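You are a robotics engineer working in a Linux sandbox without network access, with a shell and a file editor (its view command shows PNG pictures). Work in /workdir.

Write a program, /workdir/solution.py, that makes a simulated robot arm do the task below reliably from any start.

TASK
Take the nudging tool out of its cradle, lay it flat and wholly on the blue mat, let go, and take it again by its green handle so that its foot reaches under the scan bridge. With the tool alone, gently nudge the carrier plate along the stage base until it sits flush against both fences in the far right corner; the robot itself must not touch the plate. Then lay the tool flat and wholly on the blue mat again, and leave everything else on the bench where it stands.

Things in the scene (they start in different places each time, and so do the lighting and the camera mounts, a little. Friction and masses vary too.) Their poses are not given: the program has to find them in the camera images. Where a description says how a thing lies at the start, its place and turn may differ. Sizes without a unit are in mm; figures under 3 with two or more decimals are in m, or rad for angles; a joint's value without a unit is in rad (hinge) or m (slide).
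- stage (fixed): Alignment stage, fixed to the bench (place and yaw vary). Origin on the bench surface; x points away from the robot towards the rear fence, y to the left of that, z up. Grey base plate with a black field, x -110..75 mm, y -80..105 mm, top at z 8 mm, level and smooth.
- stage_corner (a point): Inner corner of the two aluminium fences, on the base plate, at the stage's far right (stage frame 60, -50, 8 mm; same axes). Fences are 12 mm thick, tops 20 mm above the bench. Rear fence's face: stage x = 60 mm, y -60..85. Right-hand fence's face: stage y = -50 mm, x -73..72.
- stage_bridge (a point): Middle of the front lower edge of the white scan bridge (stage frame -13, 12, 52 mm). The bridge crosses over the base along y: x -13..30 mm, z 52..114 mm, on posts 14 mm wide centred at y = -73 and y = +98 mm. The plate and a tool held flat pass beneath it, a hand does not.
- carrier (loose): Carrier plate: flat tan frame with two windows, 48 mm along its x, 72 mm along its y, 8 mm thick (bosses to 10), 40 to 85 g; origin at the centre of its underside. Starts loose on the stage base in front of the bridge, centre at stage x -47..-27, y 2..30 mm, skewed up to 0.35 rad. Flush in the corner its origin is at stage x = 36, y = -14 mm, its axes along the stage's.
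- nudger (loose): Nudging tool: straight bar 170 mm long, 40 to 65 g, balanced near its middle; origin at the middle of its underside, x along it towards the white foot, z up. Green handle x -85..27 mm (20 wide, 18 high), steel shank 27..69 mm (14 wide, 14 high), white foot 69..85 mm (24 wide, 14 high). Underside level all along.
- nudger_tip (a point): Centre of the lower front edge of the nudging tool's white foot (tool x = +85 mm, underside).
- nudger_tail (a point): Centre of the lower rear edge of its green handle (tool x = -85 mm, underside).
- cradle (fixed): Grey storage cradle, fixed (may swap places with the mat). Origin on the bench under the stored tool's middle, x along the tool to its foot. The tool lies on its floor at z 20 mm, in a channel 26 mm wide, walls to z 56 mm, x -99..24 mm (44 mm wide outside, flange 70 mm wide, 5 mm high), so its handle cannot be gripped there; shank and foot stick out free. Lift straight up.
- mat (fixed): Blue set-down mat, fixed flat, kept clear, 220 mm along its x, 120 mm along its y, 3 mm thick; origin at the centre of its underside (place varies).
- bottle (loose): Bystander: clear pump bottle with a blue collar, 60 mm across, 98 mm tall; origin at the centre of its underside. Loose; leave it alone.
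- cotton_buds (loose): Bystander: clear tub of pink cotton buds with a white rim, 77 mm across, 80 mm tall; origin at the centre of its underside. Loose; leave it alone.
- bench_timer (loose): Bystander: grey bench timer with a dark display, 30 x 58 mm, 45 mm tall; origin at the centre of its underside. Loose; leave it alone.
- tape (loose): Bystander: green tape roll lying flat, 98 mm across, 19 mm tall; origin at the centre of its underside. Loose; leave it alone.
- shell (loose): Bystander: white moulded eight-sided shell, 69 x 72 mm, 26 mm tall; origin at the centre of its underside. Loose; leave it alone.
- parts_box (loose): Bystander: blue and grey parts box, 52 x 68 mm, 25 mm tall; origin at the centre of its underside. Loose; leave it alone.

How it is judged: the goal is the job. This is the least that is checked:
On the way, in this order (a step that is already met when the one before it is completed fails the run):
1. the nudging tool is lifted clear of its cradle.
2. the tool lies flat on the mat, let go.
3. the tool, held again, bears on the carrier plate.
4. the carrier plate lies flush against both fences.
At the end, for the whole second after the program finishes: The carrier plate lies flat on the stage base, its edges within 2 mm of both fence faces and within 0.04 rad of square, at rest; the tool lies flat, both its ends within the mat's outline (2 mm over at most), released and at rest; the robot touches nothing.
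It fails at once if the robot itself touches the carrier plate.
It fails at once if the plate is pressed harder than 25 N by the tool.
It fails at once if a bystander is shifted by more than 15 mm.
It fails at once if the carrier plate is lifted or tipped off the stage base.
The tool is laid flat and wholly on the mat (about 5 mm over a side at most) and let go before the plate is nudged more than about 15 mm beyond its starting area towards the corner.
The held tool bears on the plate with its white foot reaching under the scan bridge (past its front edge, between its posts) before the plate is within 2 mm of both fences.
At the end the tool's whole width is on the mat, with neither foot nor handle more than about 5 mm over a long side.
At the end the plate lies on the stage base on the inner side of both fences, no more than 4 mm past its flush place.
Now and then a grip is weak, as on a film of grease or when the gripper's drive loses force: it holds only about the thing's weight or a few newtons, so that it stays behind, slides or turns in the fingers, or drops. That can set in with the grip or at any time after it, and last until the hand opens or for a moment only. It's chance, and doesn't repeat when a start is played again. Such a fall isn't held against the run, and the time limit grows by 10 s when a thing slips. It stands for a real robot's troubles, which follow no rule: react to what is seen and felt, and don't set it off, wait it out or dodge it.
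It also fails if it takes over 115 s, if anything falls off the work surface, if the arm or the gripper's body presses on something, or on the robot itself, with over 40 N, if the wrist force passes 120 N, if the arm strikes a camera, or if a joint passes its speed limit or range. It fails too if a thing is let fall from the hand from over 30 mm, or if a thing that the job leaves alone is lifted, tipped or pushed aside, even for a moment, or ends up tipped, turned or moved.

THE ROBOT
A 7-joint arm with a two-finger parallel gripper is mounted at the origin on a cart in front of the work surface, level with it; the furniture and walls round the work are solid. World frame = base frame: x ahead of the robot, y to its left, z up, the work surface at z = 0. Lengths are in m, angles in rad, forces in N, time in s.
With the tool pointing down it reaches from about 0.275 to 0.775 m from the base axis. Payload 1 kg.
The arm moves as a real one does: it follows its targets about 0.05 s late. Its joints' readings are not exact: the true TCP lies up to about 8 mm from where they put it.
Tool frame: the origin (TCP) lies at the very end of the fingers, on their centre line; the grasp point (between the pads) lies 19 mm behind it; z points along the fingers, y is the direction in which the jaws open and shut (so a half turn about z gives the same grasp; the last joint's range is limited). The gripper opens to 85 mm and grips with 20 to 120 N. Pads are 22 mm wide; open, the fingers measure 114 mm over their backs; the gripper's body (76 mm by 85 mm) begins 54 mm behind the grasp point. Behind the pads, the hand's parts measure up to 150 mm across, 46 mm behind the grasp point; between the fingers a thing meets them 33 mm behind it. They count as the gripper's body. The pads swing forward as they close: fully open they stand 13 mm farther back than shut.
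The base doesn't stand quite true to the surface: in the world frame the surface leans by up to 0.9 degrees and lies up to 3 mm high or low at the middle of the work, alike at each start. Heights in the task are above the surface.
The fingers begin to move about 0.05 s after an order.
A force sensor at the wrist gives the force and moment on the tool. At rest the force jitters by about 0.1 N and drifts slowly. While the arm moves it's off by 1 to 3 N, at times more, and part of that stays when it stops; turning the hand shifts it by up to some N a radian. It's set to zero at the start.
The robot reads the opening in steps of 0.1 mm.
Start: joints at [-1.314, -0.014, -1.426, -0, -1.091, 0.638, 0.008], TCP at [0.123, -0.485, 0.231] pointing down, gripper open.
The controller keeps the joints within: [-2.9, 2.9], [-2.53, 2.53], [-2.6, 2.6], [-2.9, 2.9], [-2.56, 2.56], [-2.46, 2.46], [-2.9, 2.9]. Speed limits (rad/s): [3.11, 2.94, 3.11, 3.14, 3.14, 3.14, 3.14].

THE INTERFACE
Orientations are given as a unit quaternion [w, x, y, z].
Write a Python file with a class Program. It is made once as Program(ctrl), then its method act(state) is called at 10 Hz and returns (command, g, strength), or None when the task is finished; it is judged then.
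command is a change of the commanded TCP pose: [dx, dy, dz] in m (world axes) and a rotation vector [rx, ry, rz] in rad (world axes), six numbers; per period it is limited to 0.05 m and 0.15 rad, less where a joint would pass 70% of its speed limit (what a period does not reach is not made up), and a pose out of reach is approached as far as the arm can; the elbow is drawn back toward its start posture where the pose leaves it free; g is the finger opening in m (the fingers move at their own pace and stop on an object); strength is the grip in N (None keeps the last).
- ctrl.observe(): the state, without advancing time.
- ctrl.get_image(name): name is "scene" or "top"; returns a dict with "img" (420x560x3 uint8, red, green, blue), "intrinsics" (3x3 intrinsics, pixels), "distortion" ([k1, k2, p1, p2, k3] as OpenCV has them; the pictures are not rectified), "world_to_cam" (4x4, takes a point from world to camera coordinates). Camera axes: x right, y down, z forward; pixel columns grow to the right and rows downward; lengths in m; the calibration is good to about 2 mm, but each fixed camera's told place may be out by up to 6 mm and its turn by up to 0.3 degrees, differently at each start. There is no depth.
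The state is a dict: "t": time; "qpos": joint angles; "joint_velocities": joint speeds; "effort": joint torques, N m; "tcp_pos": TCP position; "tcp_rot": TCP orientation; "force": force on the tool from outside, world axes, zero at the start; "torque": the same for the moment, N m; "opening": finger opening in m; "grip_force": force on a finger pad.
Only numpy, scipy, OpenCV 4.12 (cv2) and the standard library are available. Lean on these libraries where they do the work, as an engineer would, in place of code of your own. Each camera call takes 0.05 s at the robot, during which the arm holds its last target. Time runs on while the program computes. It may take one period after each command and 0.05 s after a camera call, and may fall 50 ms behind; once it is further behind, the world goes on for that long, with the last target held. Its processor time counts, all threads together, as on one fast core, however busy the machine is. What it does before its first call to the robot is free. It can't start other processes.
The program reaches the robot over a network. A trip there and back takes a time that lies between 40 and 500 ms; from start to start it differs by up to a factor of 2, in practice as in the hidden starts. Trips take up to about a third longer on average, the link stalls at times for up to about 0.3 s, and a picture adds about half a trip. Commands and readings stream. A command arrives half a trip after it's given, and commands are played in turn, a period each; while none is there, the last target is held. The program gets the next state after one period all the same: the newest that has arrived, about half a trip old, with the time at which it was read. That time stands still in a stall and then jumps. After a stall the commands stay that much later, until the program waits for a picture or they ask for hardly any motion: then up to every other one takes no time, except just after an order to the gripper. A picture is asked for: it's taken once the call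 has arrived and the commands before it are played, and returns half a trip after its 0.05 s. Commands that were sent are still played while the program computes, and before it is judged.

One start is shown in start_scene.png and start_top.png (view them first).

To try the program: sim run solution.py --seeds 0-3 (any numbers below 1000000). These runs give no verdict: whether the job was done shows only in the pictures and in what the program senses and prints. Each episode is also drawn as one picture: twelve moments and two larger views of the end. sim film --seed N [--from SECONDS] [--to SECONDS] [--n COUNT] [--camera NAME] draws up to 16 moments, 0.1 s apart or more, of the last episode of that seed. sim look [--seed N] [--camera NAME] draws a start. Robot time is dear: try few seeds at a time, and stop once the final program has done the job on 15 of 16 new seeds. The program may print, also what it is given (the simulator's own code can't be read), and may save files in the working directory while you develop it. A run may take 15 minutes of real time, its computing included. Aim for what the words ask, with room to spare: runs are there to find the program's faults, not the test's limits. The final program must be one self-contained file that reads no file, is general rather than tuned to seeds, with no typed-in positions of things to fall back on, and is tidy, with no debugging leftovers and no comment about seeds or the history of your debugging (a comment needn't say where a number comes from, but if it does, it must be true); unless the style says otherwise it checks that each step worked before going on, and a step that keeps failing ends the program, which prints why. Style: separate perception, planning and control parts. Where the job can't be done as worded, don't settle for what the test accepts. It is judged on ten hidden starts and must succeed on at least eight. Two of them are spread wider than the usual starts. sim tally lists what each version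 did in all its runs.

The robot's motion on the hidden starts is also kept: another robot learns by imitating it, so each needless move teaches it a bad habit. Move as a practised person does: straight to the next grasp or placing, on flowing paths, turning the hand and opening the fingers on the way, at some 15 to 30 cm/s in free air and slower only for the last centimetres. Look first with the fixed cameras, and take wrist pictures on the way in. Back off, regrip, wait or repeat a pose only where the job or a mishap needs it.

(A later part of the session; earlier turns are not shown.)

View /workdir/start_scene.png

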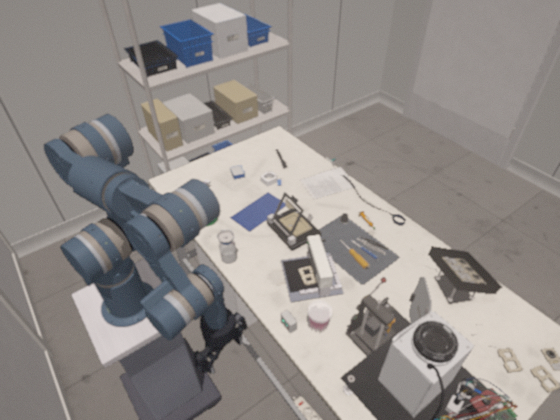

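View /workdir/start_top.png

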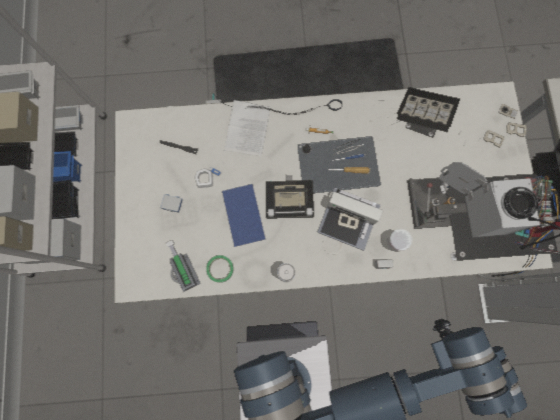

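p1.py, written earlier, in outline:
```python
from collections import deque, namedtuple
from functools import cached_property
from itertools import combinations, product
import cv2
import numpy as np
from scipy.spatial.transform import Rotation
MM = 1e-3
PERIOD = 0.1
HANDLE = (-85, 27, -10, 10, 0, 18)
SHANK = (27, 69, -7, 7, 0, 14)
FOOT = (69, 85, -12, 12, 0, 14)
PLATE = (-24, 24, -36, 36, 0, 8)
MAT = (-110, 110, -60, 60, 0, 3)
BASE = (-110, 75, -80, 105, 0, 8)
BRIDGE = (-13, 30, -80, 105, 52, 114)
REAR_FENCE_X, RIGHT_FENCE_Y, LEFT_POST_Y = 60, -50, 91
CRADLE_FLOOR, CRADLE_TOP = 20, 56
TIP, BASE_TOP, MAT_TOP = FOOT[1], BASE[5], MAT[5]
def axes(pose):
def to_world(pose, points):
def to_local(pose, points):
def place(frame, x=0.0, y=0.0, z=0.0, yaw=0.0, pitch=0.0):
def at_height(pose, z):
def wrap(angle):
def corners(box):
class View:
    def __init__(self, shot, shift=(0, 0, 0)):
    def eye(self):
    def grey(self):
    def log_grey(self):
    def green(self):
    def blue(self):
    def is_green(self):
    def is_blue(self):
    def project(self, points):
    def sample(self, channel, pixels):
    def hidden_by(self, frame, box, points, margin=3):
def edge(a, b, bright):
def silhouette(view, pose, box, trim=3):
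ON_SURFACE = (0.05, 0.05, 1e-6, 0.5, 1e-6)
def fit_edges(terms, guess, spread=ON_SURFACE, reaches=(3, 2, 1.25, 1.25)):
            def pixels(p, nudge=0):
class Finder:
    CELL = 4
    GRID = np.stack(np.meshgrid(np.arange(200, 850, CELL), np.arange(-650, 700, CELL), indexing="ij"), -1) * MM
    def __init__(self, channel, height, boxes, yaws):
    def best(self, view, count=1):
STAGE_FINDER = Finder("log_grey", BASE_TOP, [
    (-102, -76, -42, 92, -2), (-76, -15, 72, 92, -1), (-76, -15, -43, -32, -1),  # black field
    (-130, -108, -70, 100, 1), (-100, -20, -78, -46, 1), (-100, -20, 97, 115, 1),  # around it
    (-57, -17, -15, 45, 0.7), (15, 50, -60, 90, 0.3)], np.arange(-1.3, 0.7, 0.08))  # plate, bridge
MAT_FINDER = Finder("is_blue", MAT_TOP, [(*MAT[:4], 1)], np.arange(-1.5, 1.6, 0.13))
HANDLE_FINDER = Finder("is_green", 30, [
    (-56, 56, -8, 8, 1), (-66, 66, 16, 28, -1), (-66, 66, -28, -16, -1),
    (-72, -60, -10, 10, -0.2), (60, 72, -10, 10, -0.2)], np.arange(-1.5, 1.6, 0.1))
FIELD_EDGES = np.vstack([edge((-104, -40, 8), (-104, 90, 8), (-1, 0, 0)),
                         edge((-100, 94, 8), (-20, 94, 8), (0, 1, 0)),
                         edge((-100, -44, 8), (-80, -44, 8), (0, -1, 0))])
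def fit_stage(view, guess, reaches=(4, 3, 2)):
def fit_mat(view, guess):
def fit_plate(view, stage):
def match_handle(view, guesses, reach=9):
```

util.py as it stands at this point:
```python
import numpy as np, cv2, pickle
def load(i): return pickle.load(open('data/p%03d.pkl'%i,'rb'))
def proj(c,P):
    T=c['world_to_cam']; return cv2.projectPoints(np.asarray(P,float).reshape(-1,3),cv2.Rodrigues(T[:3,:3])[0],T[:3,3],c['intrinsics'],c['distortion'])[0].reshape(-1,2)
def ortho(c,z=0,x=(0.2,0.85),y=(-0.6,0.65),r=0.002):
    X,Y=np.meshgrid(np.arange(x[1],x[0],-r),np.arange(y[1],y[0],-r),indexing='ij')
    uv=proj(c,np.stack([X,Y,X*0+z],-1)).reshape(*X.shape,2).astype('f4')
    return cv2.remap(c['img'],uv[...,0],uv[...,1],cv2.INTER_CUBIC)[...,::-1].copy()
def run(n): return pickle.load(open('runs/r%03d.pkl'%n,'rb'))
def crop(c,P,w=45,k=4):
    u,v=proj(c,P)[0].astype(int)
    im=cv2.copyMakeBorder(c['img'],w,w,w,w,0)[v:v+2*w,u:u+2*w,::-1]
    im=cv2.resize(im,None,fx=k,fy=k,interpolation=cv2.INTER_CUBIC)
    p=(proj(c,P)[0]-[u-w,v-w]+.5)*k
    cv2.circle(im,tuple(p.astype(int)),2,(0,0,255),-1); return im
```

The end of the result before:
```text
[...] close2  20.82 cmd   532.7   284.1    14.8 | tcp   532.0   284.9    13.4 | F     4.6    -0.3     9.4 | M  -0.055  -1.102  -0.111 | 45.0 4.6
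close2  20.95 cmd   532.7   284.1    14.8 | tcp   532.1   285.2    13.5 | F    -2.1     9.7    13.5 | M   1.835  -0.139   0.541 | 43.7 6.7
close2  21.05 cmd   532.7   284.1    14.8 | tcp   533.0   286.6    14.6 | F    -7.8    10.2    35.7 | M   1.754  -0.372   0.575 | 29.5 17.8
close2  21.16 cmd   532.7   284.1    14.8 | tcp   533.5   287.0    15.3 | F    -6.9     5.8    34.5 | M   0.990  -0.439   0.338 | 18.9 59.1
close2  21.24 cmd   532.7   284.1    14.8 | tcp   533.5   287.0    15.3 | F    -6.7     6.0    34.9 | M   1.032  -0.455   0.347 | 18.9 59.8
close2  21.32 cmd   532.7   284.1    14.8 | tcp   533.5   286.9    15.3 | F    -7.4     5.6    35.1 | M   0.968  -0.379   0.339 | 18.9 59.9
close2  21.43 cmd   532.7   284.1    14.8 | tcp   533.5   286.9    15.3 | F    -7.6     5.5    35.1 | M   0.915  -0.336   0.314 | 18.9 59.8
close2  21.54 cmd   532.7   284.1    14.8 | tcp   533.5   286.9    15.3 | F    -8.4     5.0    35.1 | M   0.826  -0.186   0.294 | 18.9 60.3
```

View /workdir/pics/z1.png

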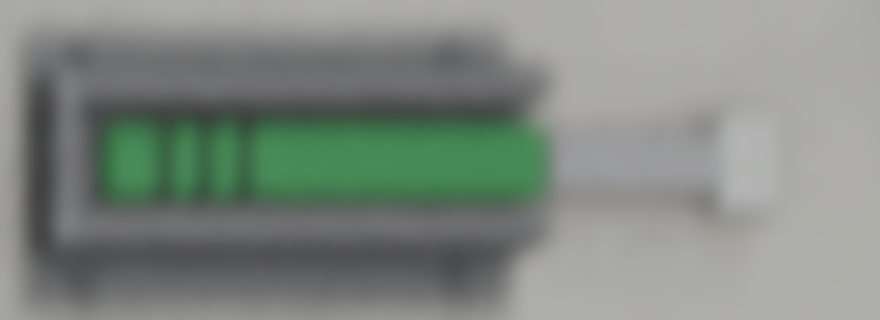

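```bash
cd /workdir; cat >> util.py <<'E'
def overlay(shot,view,items,P,w=40,k=10):
    from p1 import to_world
    u,v=view.project(np.array(P[:3])).astype(int)
    im=cv2.resize(shot['img'][v-w//2:v+w//2,u-w:u+w,::-1],None,fx=k,fy=k,interpolation=cv2.INTER_CUBIC)
    for pose,E in items:
        for p in view.project(to_world(pose,E[:,:3])): cv2.circle(im,tuple(((p-[u-w,v-w//2]+.5)*k).astype(int)),1,(0,0,255),-1)
    return im
E
cat > t3.py <<'E'
from util import *; from p1 import *
rows=[]
for n in (2,3):
  L,P=run(n); v,s=View(P[0][1]),View(P[0][2])
  q,f=max([fit_stage(v,p) for _,p in STAGE_FINDER.best(v,3)],key=lambda a:a[1]); q2,f2=fit_stage(s,q,(7,5,3,2))
  sh=q2[:3]-q[:3]
  p=P[9]
  v,s=View(p[1]),View(p[2],sh); hand=np.r_[p[3]['tcp_pos'],p[4][3],0]; g=place(hand,20,0,-8)
  sc,t=match_handle(s,[g])
  t,f=fit_edges(tool_terms([v,s],t,1),t,(.02,.02,.01,.05,.05))
  rows.append(np.hstack([overlay(p[j+1],w,[(t,e[2]) for e in tool_terms([w],t,1)]+[(q,FIELD_EDGES),(q,silhouette(w,q,BASE))],place(t,90),48,10) for j,w in enumerate((v,s))]))
cv2.imwrite('pics/z1.png',np.vstack(rows))
E
python3 t3.py
```

View /workdir/pics/z1.png

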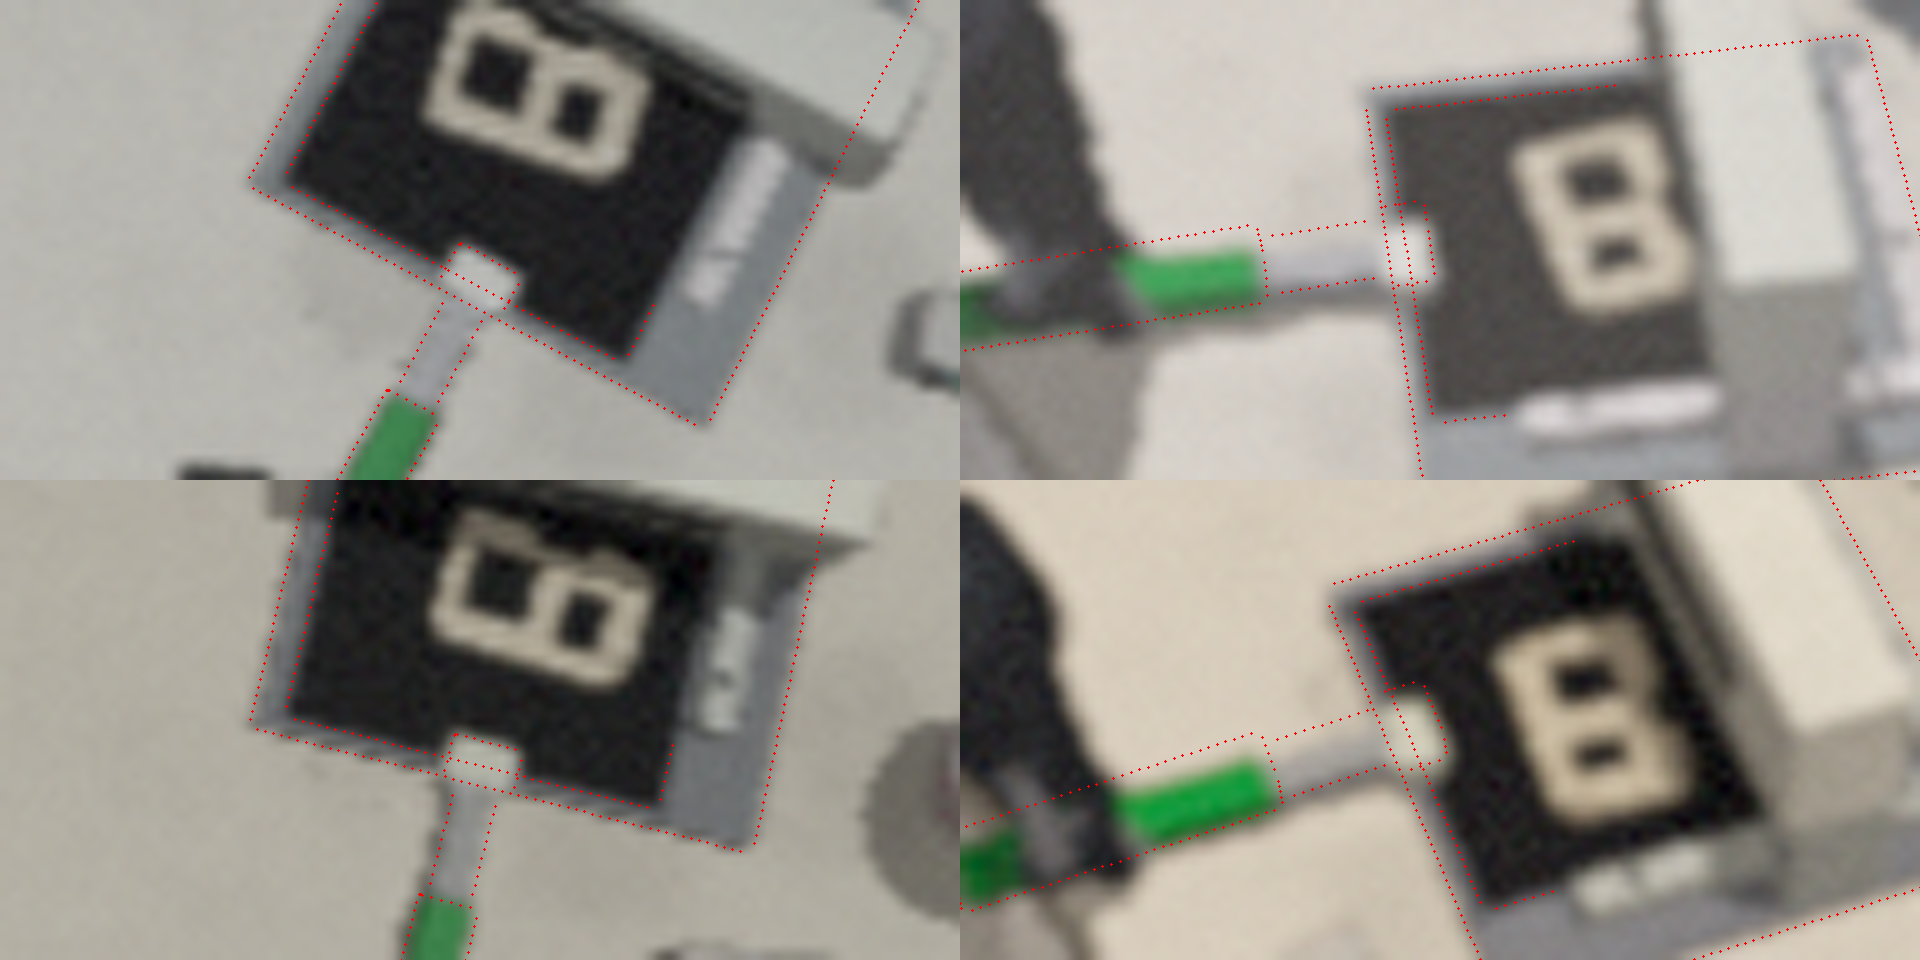

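```bash
cd /workdir; cat > qs.py <<'E'
import numpy as np, itertools,sys
def R(a): return np.stack([np.stack([np.cos(a),-np.sin(a)],-1),np.stack([np.sin(a),np.cos(a)],-1)],-2)
mv=lambda M,v:(M@v[...,None])[...,0]
cr=lambda a,b:a[...,0]*b[...,1]-a[...,1]*b[...,0]
PC=np.array([[24,36],[24,-36],[-24,36],[-17,-36.]])
def step(P,T0,T1,mu,c,side):
    # P plate (n,3); T tool tip pose
    C=[]; Rp=R(P[:,2])
    for f in ([(0,-12),(-16,-12)] if side else [(0,12),(0,-12)]):
        a=T0[:,:2]+mv(R(T0[:,2]),np.array(f,float)); b=T1[:,:2]+mv(R(T1[:,2]),np.array(f,float))
        l=mv(Rp.transpose(0,2,1),a-P[:,:2])
        if side: gap=np.where(abs(l[:,0])<24,l[:,1]-36,99); n=-Rp[:,:,1]
        else: gap=np.where((abs(l[:,1])<36)&(l[:,0]<-20),-24-l[:,0],99); n=Rp[:,:,0]
        C.append((a-P[:,:2],n,gap,b-a))
    for k in (0,1): r=mv(Rp,PC[k]); C.append((r,np.broadcast_to([-1.,0],r.shape),60-P[:,0]-r[:,0],r*0))
    for k in (1,3): r=mv(Rp,PC[k]); C.append((r,np.broadcast_to([0,1.],r.shape),P[:,1]+r[:,1]+50,r*0))
    W=np.c_[c*0+1,c*0+1,1/c**2]; d=P*0; J=[]
    for r,n,g,u in C:
        t=np.c_[-n[:,1],n[:,0]]; jn=np.c_[n,cr(r,n)]; jt=np.c_[t,cr(r,t)]
        J.append((jn,jt,(u*n).sum(1)-g,(u*t).sum(1),(jn*jn*W).sum(1),(jt*jt*W).sum(1)))
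    L=np.zeros((len(C),2,len(P)))
    for it in range(25):
        for l,(jn,jt,bn,bt,mn,mt) in zip(L,J):
            x=np.maximum(l[0]+(bn-(jn*d).sum(1))/mn,0); d+=(x-l[0])[:,None]*jn*W; l[0]=x
            x=np.clip(l[1]+(bt-(jt*d).sum(1))/mt,-mu*l[0],mu*l[0]); d+=(x-l[1])[:,None]*jt*W; l[1]=x
    return P+d,(L[0,0]+L[1,0])/(np.linalg.norm(T1[:,:2]-T0[:,:2],axis=1)+1e-6)
def path(P,W,mu,c,side=False,n=70):
    F=0
    for A,B in zip(W,W[1:]):
        for i in range(n):
            P,f=step(P,A+(B-A)*i/n,A+(B-A)*(i+1)/n,mu,c,side); F=np.maximum(F,f)
    return P,F
G=np.array(list(itertools.product((-49,-25),(-2,16,34),(-.42,-.2,0,.2,.42),(.15,.3,.5,.9),(25,38),(-2,2))),float)
def trial(k,b,hmax,yawk,lim=16):
    x0,y0,th,mu,c,e=G.T; P=G[:,:3].copy()
    dy=np.clip(-7-y0,-hmax*(36-x0),5); psi=np.arctan2(dy,36-x0)
    off=np.clip(k*th-b*psi,-lim,lim)
    p0=P[:,:2]+mv(R(th),np.c_[x0*0-24,off]); p1=np.c_[x0*0+12,y0+dy]
    u=(p1-p0)/(p1-p0)[:,:1]; E=np.c_[e*0,e,e*0]
    W=[np.c_[p0-u*14,psi*yawk]+E,np.c_[p1-u*18,psi*yawk]+E,np.c_[p1-u*.3,psi*0]+E]
    P,F=path(P,W,mu,c)
    print(k,b,hmax,yawk,end=' ')
    for m in (.15,.3,.5,.9):
        s=mu==m; print('| y %.0f..%.0f rel %.0f..%.0f th %.2f F %.0f'%(P[s,1].min(),P[s,1].max(),(P[:,1]-p1[:,1])[s].min(),(P[:,1]-p1[:,1])[s].max(),abs(P[s,2]).max(),F[s].max()),end=' ')
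    print(flush=True)
if __name__=='__main__':
  from multiprocessing import Pool
  Pool(4).starmap(trial,[(k,b,h,y) for y in (0,.5) for h in (.3,.45) for k in (0,20,40) for b in (10,30,50)])
E
OMP_NUM_THREADS=1 python3 qs.py | sort -k4,4 -k3,3 -k1,2
```

```bash
cd /workdir; cat > t4.py <<'E'
from util import *; from p1 import *
ims=[]
for i in range(24):
    d=load(i); v=View(d['top'][0])
    q,f=max([fit_stage(v,p) for _,p in STAGE_FINDER.best(v,3)],key=lambda a:a[1])
    X,Y=np.meshgrid(np.arange(100,-300,-1.6),np.arange(330,-170,-1.6),indexing='ij')
    im=cv2.remap(d['top'][0]['img'],v.project(to_world(q,np.dstack([X,Y,X*0+70]))).astype('f4'),None,cv2.INTER_CUBIC)[...,::-1].copy()
    f=lambda x,y:(int((330-y)/1.6),int((100-x)/1.6))
    cv2.rectangle(im,f(-180,110),f(-250,-40),(0,0,255)); cv2.rectangle(im,f(-60,140),f(-140,-80),(0,255,255))
    ims.append(im)
cv2.imwrite('pics/z1.png',np.vstack([np.hstack(ims[j:j+6]) for j in range(0,24,6)]))
d=load(0);d=pickle.load(open('data/p000.pkl','rb'))
E
python3 t4.py
```

View /workdir/pics/z1.png

```text
0 10 0.3 0 | y -12..55 rel -5..46 th 0.90 F 48 | y -10..50 rel -4..40 th 0.89 F 82 | y -11..49 rel -4..40 th 0.34 F 94 | y -14..43 rel -7..35 th 0.12 F 70 
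0 30 0.3 0 | y -14..52 rel -15..43 th 0.67 F 44 | y -14..48 rel -17..39 th 0.28 F 86 | y -14..39 rel -20..30 th 0.09 F 75 | y -14..30 rel -20..15 th 0.92 F 406 
0 50 0.3 0 | y -25..50 rel -34..42 th 1.54 F 225 | y -14..42 rel -29..34 th 1.05 F 330 | y -22..32 rel -28..21 th 1.45 F 341 | y -20..22 rel -28..9 th 1.42 F 404 
20 10 0.3 0 | y -9..50 rel -2..42 th 0.54 F 33 | y -11..46 rel -4..37 th 0.19 F 83 | y -14..36 rel -7..26 th 0.06 F 63 | y -14..29 rel -13..20 th 0.04 F 38 
20 30 0.3 0 | y -9..49 rel -2..41 th 0.22 F 46 | y -12..41 rel -5..32 th 0.08 F 51 | y -14..28 rel -9..17 th 0.01 F 15 | y -14..21 rel -15..7 th 0.02 F 32 
20 50 0.3 0 | y -12..49 rel -8..41 th 0.22 F 46 | y -13..41 rel -9..32 th 0.08 F 51 | y -14..28 rel -14..17 th 0.01 F 15 | y -14..21 rel -17..6 th 0.02 F 32 
40 10 0.3 0 | y -10..49 rel -3..41 th 0.22 F 46 | y -13..42 rel -6..34 th 0.10 F 51 | y -14..49 rel -7..40 th 0.33 F 70 | y -14..49 rel -15..41 th 0.53 F 71 
40 30 0.3 0 | y -11..49 rel -4..41 th 0.22 F 46 | y -14..41 rel -7..32 th 0.08 F 51 | y -14..39 rel -9..30 th 0.08 F 46 | y -14..39 rel -17..36 th 0.13 F 55 
40 50 0.3 0 | y -12..49 rel -5..41 th 0.22 F 46 | y -14..41 rel -7..32 th 0.08 F 51 | y -14..28 rel -14..17 th 0.01 F 15 | y -14..25 rel -17..32 th 0.09 F 50 
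0 10 0.45 0 | y -12..51 rel -5..54 th 0.91 F 46 | y -11..47 rel -4..48 th 0.94 F 86 | y -12..46 rel -5..45 th 0.97 F 91 | y -14..42 rel -7..40 th 0.57 F 91 
0 30 0.45 0 | y -14..48 rel -7..51 th 0.77 F 44 | y -14..44 rel -18..44 th 0.78 F 86 | y -14..38 rel -20..41 th 0.40 F 82 | y -14..29 rel -20..28 th 0.92 F 406 
0 50 0.45 0 | y -14..47 rel -11..50 th 0.70 F 47 | y -14..42 rel -19..42 th 1.16 F 252 | y -22..36 rel -20..39 th 1.45 F 309 | y -20..26 rel -20..22 th 1.42 F 404 
20 10 0.45 0 | y -9..48 rel -2..51 th 0.77 F 43 | y -11..44 rel -4..44 th 0.78 F 79 | y -14..39 rel -7..41 th 0.41 F 82 | y -14..29 rel -10..28 th 0.07 F 67 
20 30 0.45 0 | y -9..47 rel -2..50 th 0.70 F 42 | y -12..42 rel -5..42 th 0.60 F 79 | y -14..36 rel -7..39 th 0.26 F 88 | y -14..26 rel -15..22 th 0.05 F 55 
20 50 0.45 0 | y -12..47 rel -7..50 th 0.70 F 42 | y -14..42 rel -18..42 th 0.60 F 79 | y -14..36 rel -20..39 th 0.26 F 88 | y -14..26 rel -20..22 th 0.62 F 319 
40 10 0.45 0 | y -10..47 rel -3..50 th 0.70 F 42 | y -13..42 rel -6..42 th 0.76 F 79 | y -14..42 rel -7..43 th 0.86 F 88 | y -14..42 rel -13..43 th 0.94 F 78 
40 30 0.45 0 | y -11..47 rel -4..50 th 0.70 F 42 | y -14..42 rel -7..42 th 0.60 F 79 | y -14..36 rel -7..39 th 0.26 F 88 | y -14..29 rel -15..36 th 0.13 F 55 
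40 50 0.45 0 | y -12..47 rel -5..50 th 0.70 F 42 | y -14..42 rel -7..42 th 0.60 F 79 | y -14..36 rel -7..39 th 0.26 F 88 | y -14..26 rel -16..32 th 0.09 F 55 
0 10 0.3 0.5 | y -12..55 rel -5..46 th 0.88 F 46 | y -10..50 rel -3..40 th 0.88 F 76 | y -10..49 rel -4..40 th 0.29 F 87 | y -14..42 rel -7..33 th 0.10 F 62 
0 30 0.3 0.5 | y -13..52 rel -13..42 th 0.60 F 40 | y -14..48 rel -13..39 th 0.25 F 82 | y -14..38 rel -16..29 th 0.08 F 67 | y -14..30 rel -17..14 th 0.94 F 396 
0 50 0.3 0.5 | y -14..50 rel -22..41 th 0.24 F 316 | y -14..41 rel -29..33 th 0.89 F 347 | y -16..30 rel -28..19 th 1.27 F 347 | y -16..21 rel -28..9 th 1.26 F 396 
20 10 0.3 0.5 | y -8..50 rel -1..42 th 0.51 F 38 | y -11..45 rel -4..37 th 0.16 F 77 | y -14..36 rel -7..25 th 0.05 F 55 | y -14..25 rel -17..10 th 0.03 F 34 
20 30 0.3 0.5 | y -9..49 rel -2..40 th 0.18 F 44 | y -12..40 rel -5..31 th 0.06 F 40 | y -14..26 rel -9..14 th 0.01 F 7 | y -14..20 rel -20..7 th 0.64 F 380 
20 50 0.3 0.5 | y -12..49 rel -7..40 th 0.18 F 44 | y -14..40 rel -10..31 th 0.06 F 40 | y -14..26 rel -13..14 th 0.01 F 10 | y -14..20 rel -22..6 th 0.75 F 377 
40 10 0.3 0.5 | y -9..49 rel -2..40 th 0.18 F 44 | y -13..40 rel -6..31 th 0.06 F 40 | y -14..40 rel -7..32 th 0.08 F 44 | y -14..46 rel -18..38 th 0.17 F 55 
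40 30 0.3 0.5 | y -10..49 rel -3..40 th 0.18 F 44 | y -14..40 rel -7..31 th 0.06 F 40 | y -14..26 rel -9..14 th 0.01 F 9 | y -14..26 rel -22..33 th 0.75 F 378 
40 50 0.3 0.5 | y -12..49 rel -5..40 th 0.18 F 44 | y -14..40 rel -10..31 th 0.06 F 40 | y -14..26 rel -13..14 th 0.01 F 10 | y -14..23 rel -22..30 th 0.75 F 377 
0 10 0.45 0.5 | y -12..51 rel -5..54 th 0.89 F 44 | y -10..48 rel -3..48 th 0.91 F 79 | y -11..45 rel -5..44 th 0.94 F 82 | y -14..40 rel -9..41 th 0.41 F 81 
0 30 0.45 0.5 | y -13..48 rel -6..51 th 0.73 F 40 | y -14..43 rel -13..43 th 0.73 F 81 | y -14..37 rel -19..40 th 0.31 F 78 | y -14..27 rel -19..25 th 0.94 F 396 
0 50 0.45 0.5 | y -14..47 rel -7..49 th 0.65 F 45 | y -14..41 rel -19..41 th 0.56 F 69 | y -16..35 rel -20..38 th 1.27 F 308 | y -16..24 rel -20..19 th 1.26 F 396 
20 10 0.45 0.5 | y -8..48 rel -1..51 th 0.73 F 39 | y -11..43 rel -4..43 th 0.73 F 74 | y -14..37 rel -7..40 th 0.31 F 78 | y -14..27 rel -12..25 th 0.47 F 305 
20 30 0.45 0.5 | y -9..47 rel -2..49 th 0.65 F 39 | y -12..41 rel -5..41 th 0.56 F 69 | y -14..35 rel -9..38 th 0.20 F 79 | y -14..24 rel -19..19 th 0.64 F 380 
20 50 0.45 0.5 | y -12..47 rel -5..49 th 0.65 F 39 | y -14..41 rel -13..41 th 0.56 F 69 | y -14..35 rel -19..38 th 0.20 F 79 | y -14..24 rel -20..19 th 0.75 F 377 
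40 10 0.45 0.5 | y -9..47 rel -2..49 th 0.65 F 39 | y -13..41 rel -6..41 th 0.56 F 69 | y -14..35 rel -7..39 th 0.23 F 79 | y -14..35 rel -15..40 th 0.49 F 332 
40 30 0.45 0.5 | y -10..47 rel -3..49 th 0.65 F 39 | y -14..41 rel -7..41 th 0.56 F 69 | y -14..35 rel -9..38 th 0.20 F 79 | y -14..26 rel -19..33 th 0.75 F 378 
40 50 0.45 0.5 | y -12..47 rel -5..49 th 0.65 F 39 | y -14..41 rel -7..41 th 0.56 F 69 | y -14..35 rel -15..38 th 0.20 F 79 | y -14..24 rel -20..30 th 0.75 F 377
```

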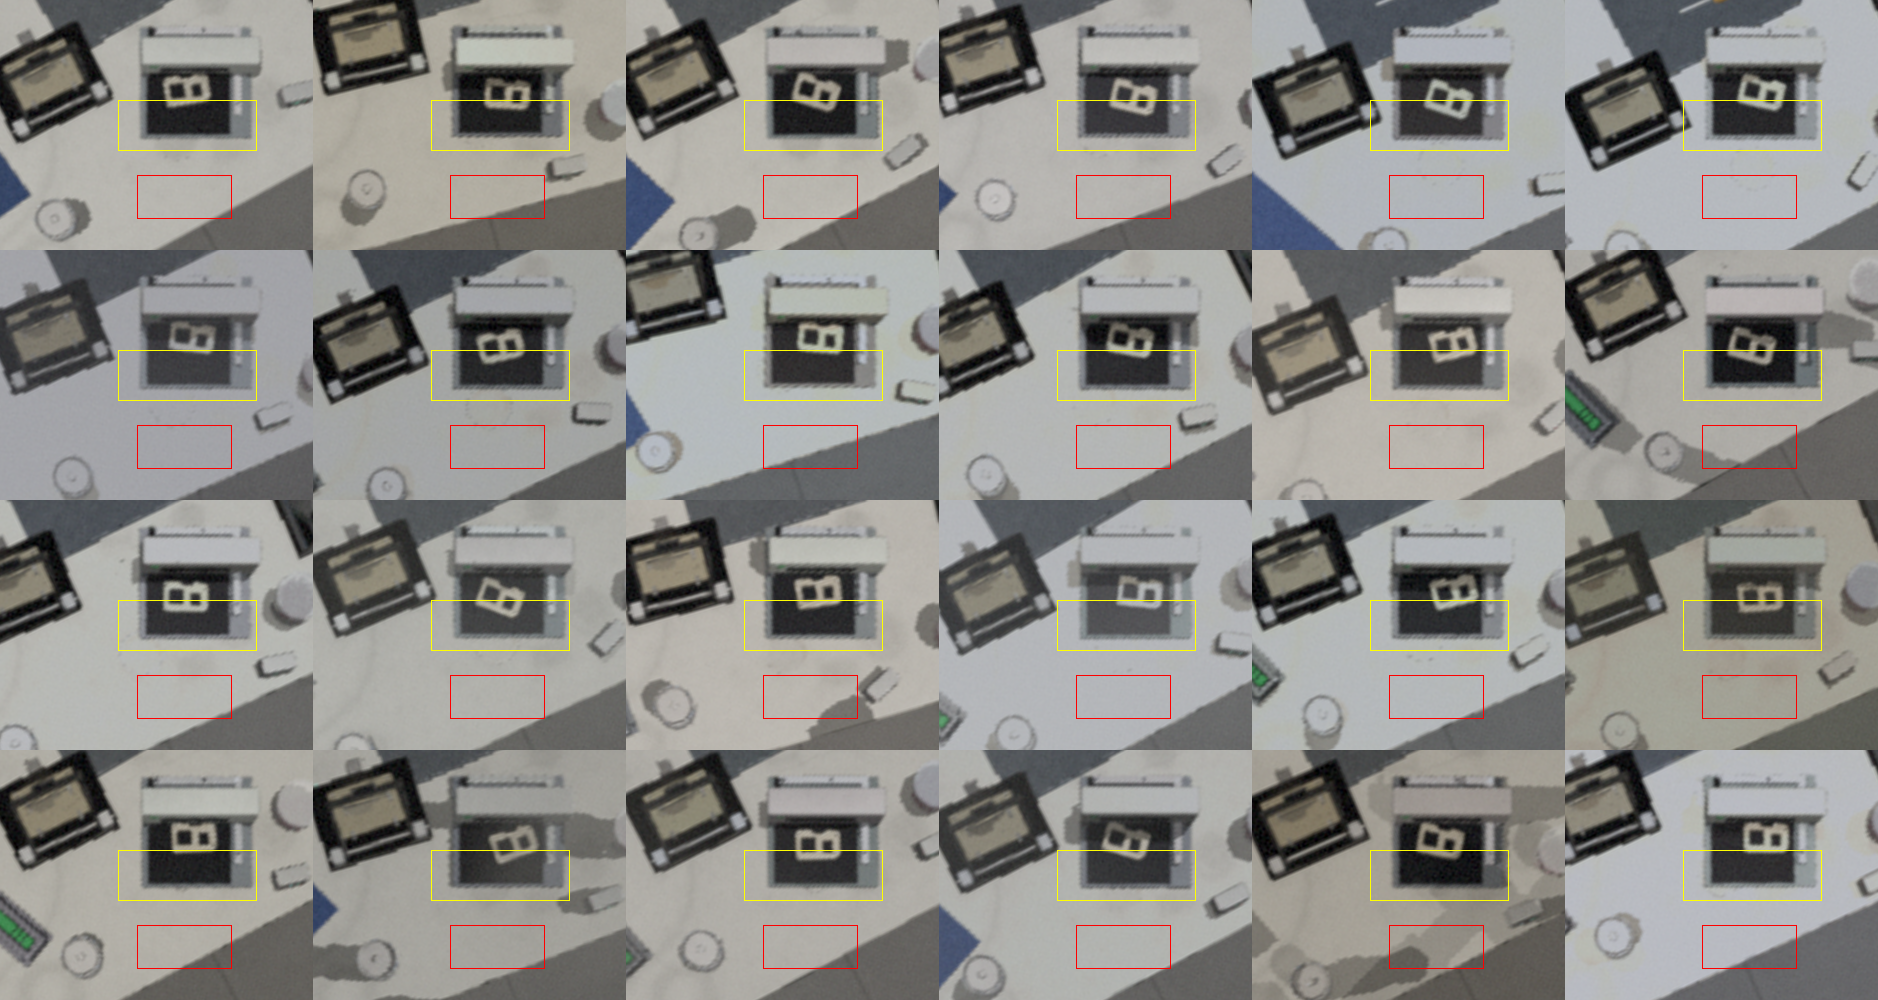

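```bash
cd /workdir; cat > q2.py <<'E'
from qs import *
np.set_printoptions(suppress=True,precision=2,linewidth=200)
g=np.array(list(itertools.product((.1,.2,.3,.5,.9),(22,28,34,42))));mu,c=g.T;o=np.ones((len(g),1))
P=o*[-30.2,28,.17]
P1,_=path(P,[o*[-70.5,4,0],o*[-43.2,-7.9,0]],mu,c);P2,_=path(P1,[o*[-43.2,-7.9,0],o*[-16,-19.6,0]],mu,c)
P3,_=path(o*[-39.9,13.4,-.06],[o*[-72.6,11.3,0],o*[-17,-11.5,0]],mu,c)
print('seen -24.1 28.4 .37 | -16 31.6 .72'); print(np.c_[g,P1,P2,P3])
from util import *
from p1 import *
L,P=run(3); v=View(P[0][1]); q,f=max([fit_stage(v,p) for _,p in STAGE_FINDER.best(v,3)],key=lambda a:a[1])
X,Y=np.meshgrid(np.arange(40,-80,-.25),np.arange(80,-60,-.25),indexing='ij'); ims=[]
for p in P[10:13]:
  im=cv2.remap(p[1]['img'],v.project(to_world(q,np.dstack([X,Y,X*0+16]))).astype('f4'),None,cv2.INTER_CUBIC)[...,::-1].copy(); im[::80,::4]=255; im[::4,::80]=255; ims.append(im)
cv2.imwrite('pics/z1.png',np.hstack(ims))
E
python3 q2.py
```

View /workdir/pics/z1.png

```text
seen -24.1 28.4 .37 | -16 31.6 .72
[[  0.1   22.   -26.22  28.58   0.33 -18.96  31.74   0.73   4.81  11.94   0.26]
 [  0.1   28.   -25.46  28.6    0.29 -15.5   32.2    0.63   5.49  11.     0.18]
 [  0.1   34.   -24.92  28.6    0.26 -12.57  32.36   0.56   5.97  10.14   0.13]
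 [  0.1   42.   -24.42  28.59   0.24  -9.48  32.31   0.47   6.31   9.52   0.09]
 [  0.2   22.   -26.28  28.25   0.34 -18.91  30.77   0.75   5.79   8.23   0.26]
 [  0.2   28.   -25.5   28.16   0.3  -15.3   30.91   0.65   6.22   7.     0.18]
 [  0.2   34.   -24.92  28.1    0.27 -12.23  30.82   0.57   6.49   6.08   0.13]
 [  0.2   42.   -24.39  28.04   0.24  -9.01  30.48   0.49   6.7    5.18   0.08]
 [  0.3   22.   -26.31  28.06   0.35 -18.84  29.95   0.77   6.66   4.96   0.26]
 [  0.3   28.   -25.52  27.75   0.31 -15.07  29.7    0.67   6.87   3.42   0.18]
 [  0.3   34.   -24.92  27.62   0.28 -11.86  29.34   0.59   6.97   2.32   0.13]
 [  0.3   42.   -24.36  27.5    0.25  -8.49  28.68   0.5    7.02   1.36   0.09]
 [  0.5   22.   -26.32  27.96   0.35 -18.68  28.68   0.79   7.52   2.67   0.31]
 [  0.5   28.   -25.54  27.39   0.31 -14.63  27.77   0.71   7.61   0.28   0.21]
 [  0.5   34.   -24.91  26.94   0.29 -11.08  26.69   0.62   7.54  -1.27   0.15]
 [  0.5   42.   -24.3   26.53   0.26  -7.36  25.22   0.53   7.42  -2.5    0.1 ]
 [  0.9   22.   -26.33  27.95   0.35 -18.39  27.07   0.83   7.52   2.67   0.31]
 [  0.9   28.   -25.54  27.37   0.31 -13.95  25.41   0.75   7.61   0.28   0.21]
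 [  0.9   34.   -24.91  26.88   0.29  -9.98  23.55   0.67   7.55  -1.31   0.15]
 [  0.9   42.   -24.29  26.37   0.26  -5.86  21.15   0.57   7.42  -2.58   0.1 ]]
```

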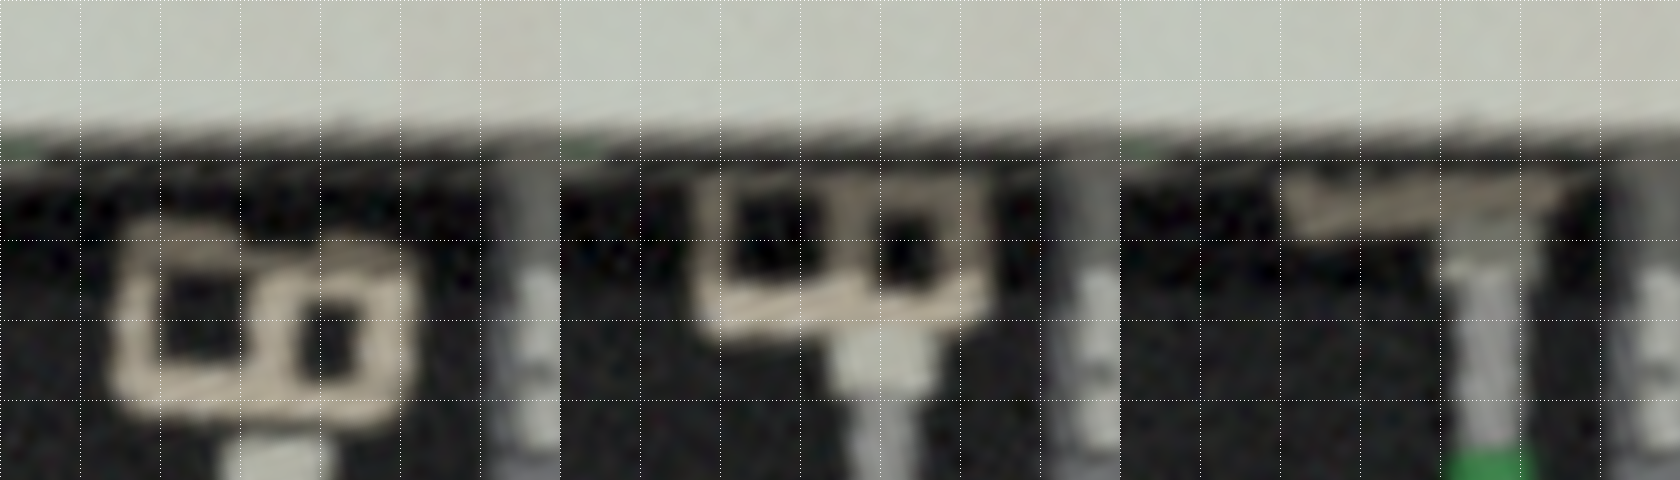

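```bash
cd /workdir; python3 - <<'E'
s=open('qs.py').read()
s=s.replace("    for k in (0,1): r=","""    if side:
      for k in (0,2):
        r=mv(Rp,PC[k]); l=P[:,:2]+r-T0[:,:2]
        gap=np.where(l[:,0]>0,99,np.where((l[:,0]>-16)&(l[:,1]<-11),-12-l[:,1],-7-l[:,1]))
        C.append((r,np.broadcast_to([0,-1.],r.shape),gap,(T1-T0)[:,:2]))
    for k in (0,1): r=""",1).replace("(L[0,0]+L[1,0])","L[:4 if side else 2,0].sum(0)")
open('qs.py','w').write(s)
E
cat > q3.py <<'E'
from qs import *
G=np.array(list(itertools.product((-49,-25),(-2,16,34),(-.45,-.3,-.15,0,.15,.3,.45),(.08,.2,.35,.6),(24,32),(-2,2))),float)
def trial(k,a,b):
    x0,y0,th,mu,c,e=G.T; P=G[:,:3].copy(); z=x0*0
    x=np.minimum(x0+8+np.clip(k*th,-8,8),-17)+e
    A=np.c_[x,y0+62,z];B=np.c_[x,z+34.1,z]; n=160; live=z==0; T=A.copy()
    for i in range(n):
        T1=np.where(live[:,None],A+(B-A)*(i+1)/n,T); P1,f=step(P,T,T1,mu,c,True)
        live&=f<12; P=np.where(live[:,None],P1,P); T=np.where(live[:,None],T1,T)
    S=P.copy(); x0,y0,th=P.T
    p0=P[:,:2]+mv(R(th),np.c_[z-24,np.clip(a+30*th,0,14)]); p1=np.c_[z+11.9,z-14+b]
    u=(p1-p0)/(p1-p0)[:,:1]; E=np.c_[z,e,z+e*.007]
    P,F=path(P,[np.c_[p0-u*10,z]+E,np.c_[p1-u*.3,z]+E],mu,c,n=200)
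    o='%d %d %d'%(k,a,b)
    for m in (.08,.2,.35,.6):
        s=mu==m; o+=' | stop %.0f th %.2f x %.0f..%.0f => gap %.1f th %.2f F %.0f'%(T[s,1].max()-34,abs(S[s,2]).max(),S[s,0].min(),S[s,0].max(),P[s,1].max()+14,abs(P[s,2]).max(),F[s].max())
    print(o,flush=True)
from multiprocessing import Pool
Pool(4).starmap(trial,[(k,a,b) for k in (0,15,30) for a,b in ((6,-5),(8,-2),(4,-7),(9,2))])
E
OMP_NUM_THREADS=1 python3 q3.py | sort -n; python3 - <<'E'
from util import *
d=pickle.load(open('data/p000.pkl','rb'))
cv2.imwrite('pics/z1.png',np.hstack([crop(d[k][0],(0.66,-0.07,.05),40,10) for k in('top','scene')]))
for k in('top','scene'): print(proj(d[k][0],(0.66,-0.07,.05)).astype(int)-40)
E
```

View /workdir/pics/z1.png

```text
0 4 -7 | stop 10 th 0.42 x -56..-18 => gap 4.4 th 0.01 F 2 | stop 14 th 0.44 x -56..-18 => gap 3.5 th 0.01 F 2 | stop 14 th 0.44 x -57..-17 => gap 0.4 th 0.01 F 2 | stop 14 th 0.44 x -61..-13 => gap 0.2 th 0.01 F 3
0 6 -5 | stop 10 th 0.42 x -56..-18 => gap 4.3 th 0.01 F 2 | stop 14 th 0.44 x -56..-18 => gap 2.4 th 0.01 F 2 | stop 14 th 0.44 x -57..-17 => gap 0.2 th 0.01 F 3 | stop 14 th 0.44 x -61..-13 => gap 0.2 th 0.01 F 3
0 8 -2 | stop 10 th 0.42 x -56..-18 => gap 4.2 th 0.01 F 2 | stop 14 th 0.44 x -56..-18 => gap 0.9 th 0.01 F 3 | stop 14 th 0.44 x -57..-17 => gap 0.2 th 0.01 F 4 | stop 14 th 0.44 x -61..-13 => gap 0.2 th 0.01 F 4
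0 9 2 | stop 10 th 0.42 x -56..-18 => gap 4.1 th 0.01 F 3 | stop 14 th 0.44 x -56..-18 => gap 2.4 th 0.01 F 3 | stop 14 th 0.44 x -57..-17 => gap 2.5 th 0.01 F 4 | stop 14 th 0.44 x -61..-13 => gap 2.6 th 0.01 F 5
15 4 -7 | stop 10 th 0.42 x -53..-18 => gap 7.3 th 0.01 F 2 | stop 14 th 0.44 x -57..-17 => gap 3.5 th 0.01 F 2 | stop 14 th 0.44 x -62..-12 => gap 0.4 th 0.01 F 2 | stop 14 th 0.44 x -63..-11 => gap 0.2 th 0.01 F 3
15 6 -5 | stop 10 th 0.42 x -53..-18 => gap 5.1 th 0.01 F 2 | stop 14 th 0.44 x -57..-17 => gap 2.4 th 0.01 F 2 | stop 14 th 0.44 x -62..-12 => gap 0.2 th 0.01 F 3 | stop 14 th 0.44 x -63..-11 => gap 0.2 th 0.01 F 3
15 8 -2 | stop 10 th 0.42 x -53..-18 => gap 4.2 th 0.01 F 2 | stop 14 th 0.44 x -57..-17 => gap 0.9 th 0.01 F 3 | stop 14 th 0.44 x -62..-12 => gap 0.2 th 0.01 F 4 | stop 14 th 0.44 x -63..-11 => gap 0.2 th 0.01 F 5
15 9 2 | stop 10 th 0.42 x -53..-18 => gap 4.5 th 0.01 F 3 | stop 14 th 0.44 x -57..-17 => gap 2.4 th 0.01 F 3 | stop 14 th 0.44 x -62..-12 => gap 2.5 th 0.01 F 4 | stop 14 th 0.44 x -63..-11 => gap 2.6 th 0.01 F 5
30 4 -7 | stop 10 th 0.42 x -53..-18 => gap 7.3 th 0.01 F 2 | stop 14 th 0.44 x -58..-16 => gap 3.5 th 0.01 F 2 | stop 14 th 0.44 x -62..-12 => gap 0.4 th 0.01 F 2 | stop 14 th 0.44 x -64..-10 => gap 0.2 th 0.01 F 3
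30 6 -5 | stop 10 th 0.42 x -53..-18 => gap 5.1 th 0.01 F 2 | stop 14 th 0.44 x -58..-16 => gap 2.4 th 0.01 F 2 | stop 14 th 0.44 x -62..-12 => gap 0.2 th 0.01 F 3 | stop 14 th 0.44 x -64..-10 => gap 0.2 th 0.01 F 3
30 8 -2 | stop 10 th 0.42 x -53..-18 => gap 4.2 th 0.01 F 2 | stop 14 th 0.44 x -58..-16 => gap 0.9 th 0.01 F 3 | stop 14 th 0.44 x -62..-12 => gap 0.2 th 0.01 F 4 | stop 14 th 0.44 x -64..-10 => gap 0.2 th 0.01 F 5
30 9 2 | stop 10 th 0.42 x -53..-18 => gap 4.5 th 0.01 F 3 | stop 14 th 0.44 x -58..-16 => gap 2.4 th 0.01 F 3 | stop 14 th 0.44 x -62..-12 => gap 2.5 th 0.01 F 4 | stop 14 th 0.44 x -64..-10 => gap 2.6 th 0.01 F 5
[[257 156]]
[[256 176]]
```

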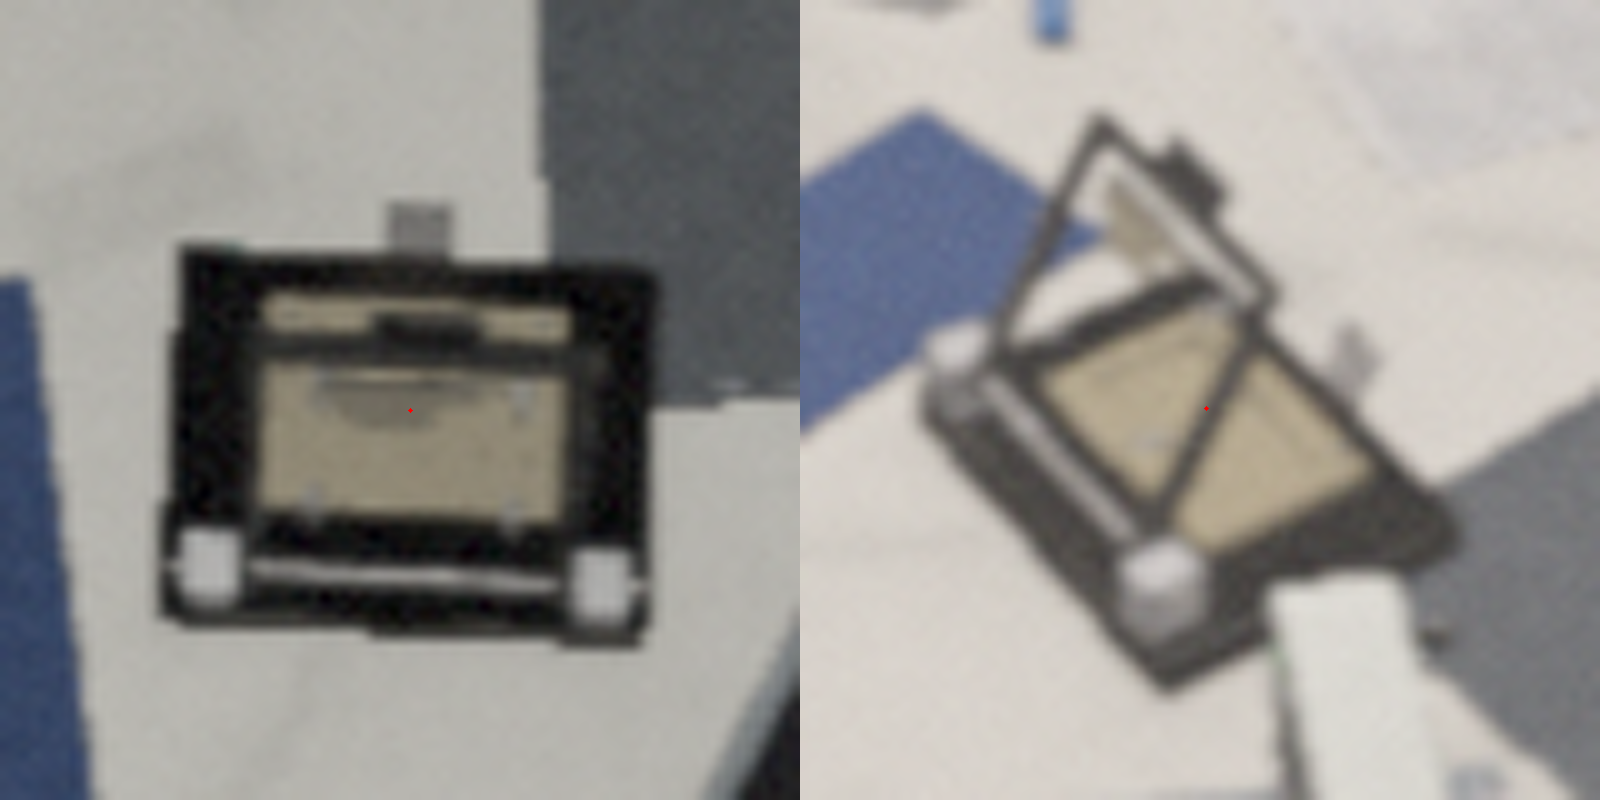

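```bash
cd /workdir; cat > q3.py <<'E'
from qs import *
G=np.array(list(itertools.product((-49,-25),(0,16,34),(-.42,-.3,-.15,-.05,0,.05,.15,.3,.42),(.08,.2,.35,.6),(24,32),(-2,2))),float)
def trial(L,k,j,a,b,yaw):
    x0,y0,th,mu,c,e=G.T; P=G[:,:3].copy(); z=x0*0
    s=np.clip(th/.12,-1,1)
    xa=x0+8+s*(L*np.cos(th)-8)-36*np.sin(th)+e; ya=y0+36*np.cos(th)+L*abs(np.sin(th))+12
    xb=x0+8+k*s+j*th*(y0+14)+e
    A0=np.c_[np.minimum(xa,np.where(ya>68,-17,0)),y0+62,z]; A=np.c_[xa,ya,z];B=np.c_[xb,z+34.1,z]; live=z==0; T=A0.copy()
    for A,B,n in ((A0,A,40),(A,B,160)):
      for i in range(n):
        T1=np.where(live[:,None],A+(B-A)*(i+1)/n,T); P1,f=step(P,T,T1,mu,c,True)
        live&=f<12; P=np.where(live[:,None],P1,P); T=np.where(live[:,None],T1,T)
    S=P.copy(); x0,y0,th=P.T
    p0=P[:,:2]+mv(R(th),np.c_[z-24,np.clip(a+30*th,0,14)]); p1=np.c_[z+11.9+12*yaw,z-14+b]
    u=(p1-p0)/(p1-p0)[:,:1]; E=np.c_[z,e,z+e*.007+yaw]
    P,F=path(P,[np.c_[p0-u*10,z]+E,np.c_[p1-u*.3,z]+E],mu,c,n=200)
    o=str((L,k,j,a,b,yaw))
    for m in (.08,.2,.35,.6):
        s=mu==m; o+=' | stop %.0f th %.2f %.2f x %.0f..%.0f => gap %.1f'%(T[s,1].max()-34,abs(S[s,2]).max(),(abs(S[s,2])>.04).mean(),S[s,0].min(),S[s,0].max(),P[s,1].max()+14)
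    print(o,flush=True)
from multiprocessing import Pool
Pool(4).starmap(trial,[(L,k,j,8,-3,y) for L in (14,18) for k,j,y in ((4,0,0),(4,.4,0),(7,.4,0),(7,.4,-.03),(10,.4,0),(7,.7,0))])
E
OMP_NUM_THREADS=1 python3 q3.py | sort -n; python3 - <<'E'
from util import *
d=pickle.load(open('data/p000.pkl','rb')); t,s=d['top'][0],d['scene'][0]
for a,b in(((282,189),(285.5,187.5)),((298,187),(293.5,190))):
  X=cv2.triangulatePoints(t['intrinsics']@t['world_to_cam'][:3],s['intrinsics']@s['world_to_cam'][:3],np.array(a,float),np.array(b,float));print(X[:3,0]/X[3])
E
```

```text
(14, 10, 0.4, 8, -3, 0) | stop 1 th 0.11 0.06 x -58..-16 => gap 0.4 | stop 3 th 0.22 0.28 x -58..-16 => gap 0.2 | stop 4 th 0.24 0.47 x -60..-15 => gap 0.2 | stop 6 th 0.24 0.50 x -59..-15 => gap 0.2
(14, 4, 0, 8, -3, 0) | stop 0 th 0.01 0.00 x -59..-13 => gap 0.4 | stop 3 th 0.17 0.03 x -59..-16 => gap 0.2 | stop 5 th 0.29 0.28 x -58..-19 => gap 0.2 | stop 9 th 0.32 0.41 x -55..-19 => gap 0.2
(14, 4, 0.4, 8, -3, 0) | stop 0 th 0.01 0.00 x -58..-16 => gap 0.4 | stop 2 th 0.12 0.07 x -57..-15 => gap 0.2 | stop 5 th 0.26 0.29 x -59..-18 => gap 0.2 | stop 8 th 0.29 0.40 x -56..-18 => gap 0.2
(14, 7, 0.4, 8, -3, -0.03) | stop 0 th 0.01 0.00 x -58..-16 => gap 1.1 | stop 2 th 0.17 0.15 x -57..-16 => gap 0.8 | stop 5 th 0.21 0.38 x -59..-17 => gap 0.2 | stop 8 th 0.26 0.44 x -57..-17 => gap -0.0
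(14, 7, 0.4, 8, -3, 0) | stop 0 th 0.01 0.00 x -58..-16 => gap 0.4 | stop 2 th 0.17 0.15 x -57..-16 => gap 0.2 | stop 5 th 0.21 0.38 x -59..-17 => gap 0.2 | stop 8 th 0.26 0.44 x -57..-17 => gap 0.2
(14, 7, 0.7, 8, -3, 0) | stop 1 th 0.15 0.05 x -58..-16 => gap 0.4 | stop 3 th 0.25 0.24 x -59..-15 => gap 0.2 | stop 4 th 0.28 0.45 x -60..-14 => gap 0.2 | stop 7 th 0.28 0.49 x -60..-14 => gap 0.2
(18, 10, 0.4, 8, -3, 0) | stop 1 th 0.15 0.09 x -56..-18 => gap 0.4 | stop 3 th 0.25 0.31 x -55..-19 => gap 0.2 | stop 4 th 0.27 0.42 x -59..-17 => gap 0.2 | stop 8 th 0.27 0.51 x -54..-19 => gap 0.2
(18, 4, 0, 8, -3, 0) | stop 0 th 0.01 0.00 x -57..-16 => gap 0.4 | stop 3 th 0.16 0.02 x -56..-17 => gap 0.2 | stop 6 th 0.30 0.24 x -58..-18 => gap 0.2 | stop 11 th 0.34 0.48 x -58..-16 => gap 0.2
(18, 4, 0.4, 8, -3, 0) | stop 0 th 0.01 0.00 x -56..-18 => gap 0.4 | stop 2 th 0.13 0.08 x -55..-15 => gap 0.2 | stop 6 th 0.26 0.29 x -59..-19 => gap 0.2 | stop 10 th 0.32 0.45 x -57..-17 => gap 0.2
(18, 7, 0.4, 8, -3, -0.03) | stop 0 th 0.04 0.00 x -56..-18 => gap 1.1 | stop 2 th 0.19 0.19 x -54..-18 => gap 0.8 | stop 5 th 0.21 0.34 x -59..-18 => gap 0.2 | stop 9 th 0.29 0.46 x -56..-18 => gap -0.0
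(18, 7, 0.4, 8, -3, 0) | stop 0 th 0.04 0.00 x -56..-18 => gap 0.4 | stop 2 th 0.19 0.19 x -54..-18 => gap 0.2 | stop 5 th 0.21 0.34 x -59..-18 => gap 0.2 | stop 9 th 0.29 0.46 x -56..-18 => gap 0.2
(18, 7, 0.7, 8, -3, 0) | stop 1 th 0.19 0.08 x -56..-18 => gap 0.4 | stop 3 th 0.29 0.32 x -55..-19 => gap 0.2 | stop 4 th 0.32 0.39 x -61..-16 => gap 0.2 | stop 9 th 0.33 0.50 x -56..-18 => gap 0.2
[ 0.65701577 -0.01317105  0.16041262]
[ 0.65637257 -0.06568554  0.18447846]
```

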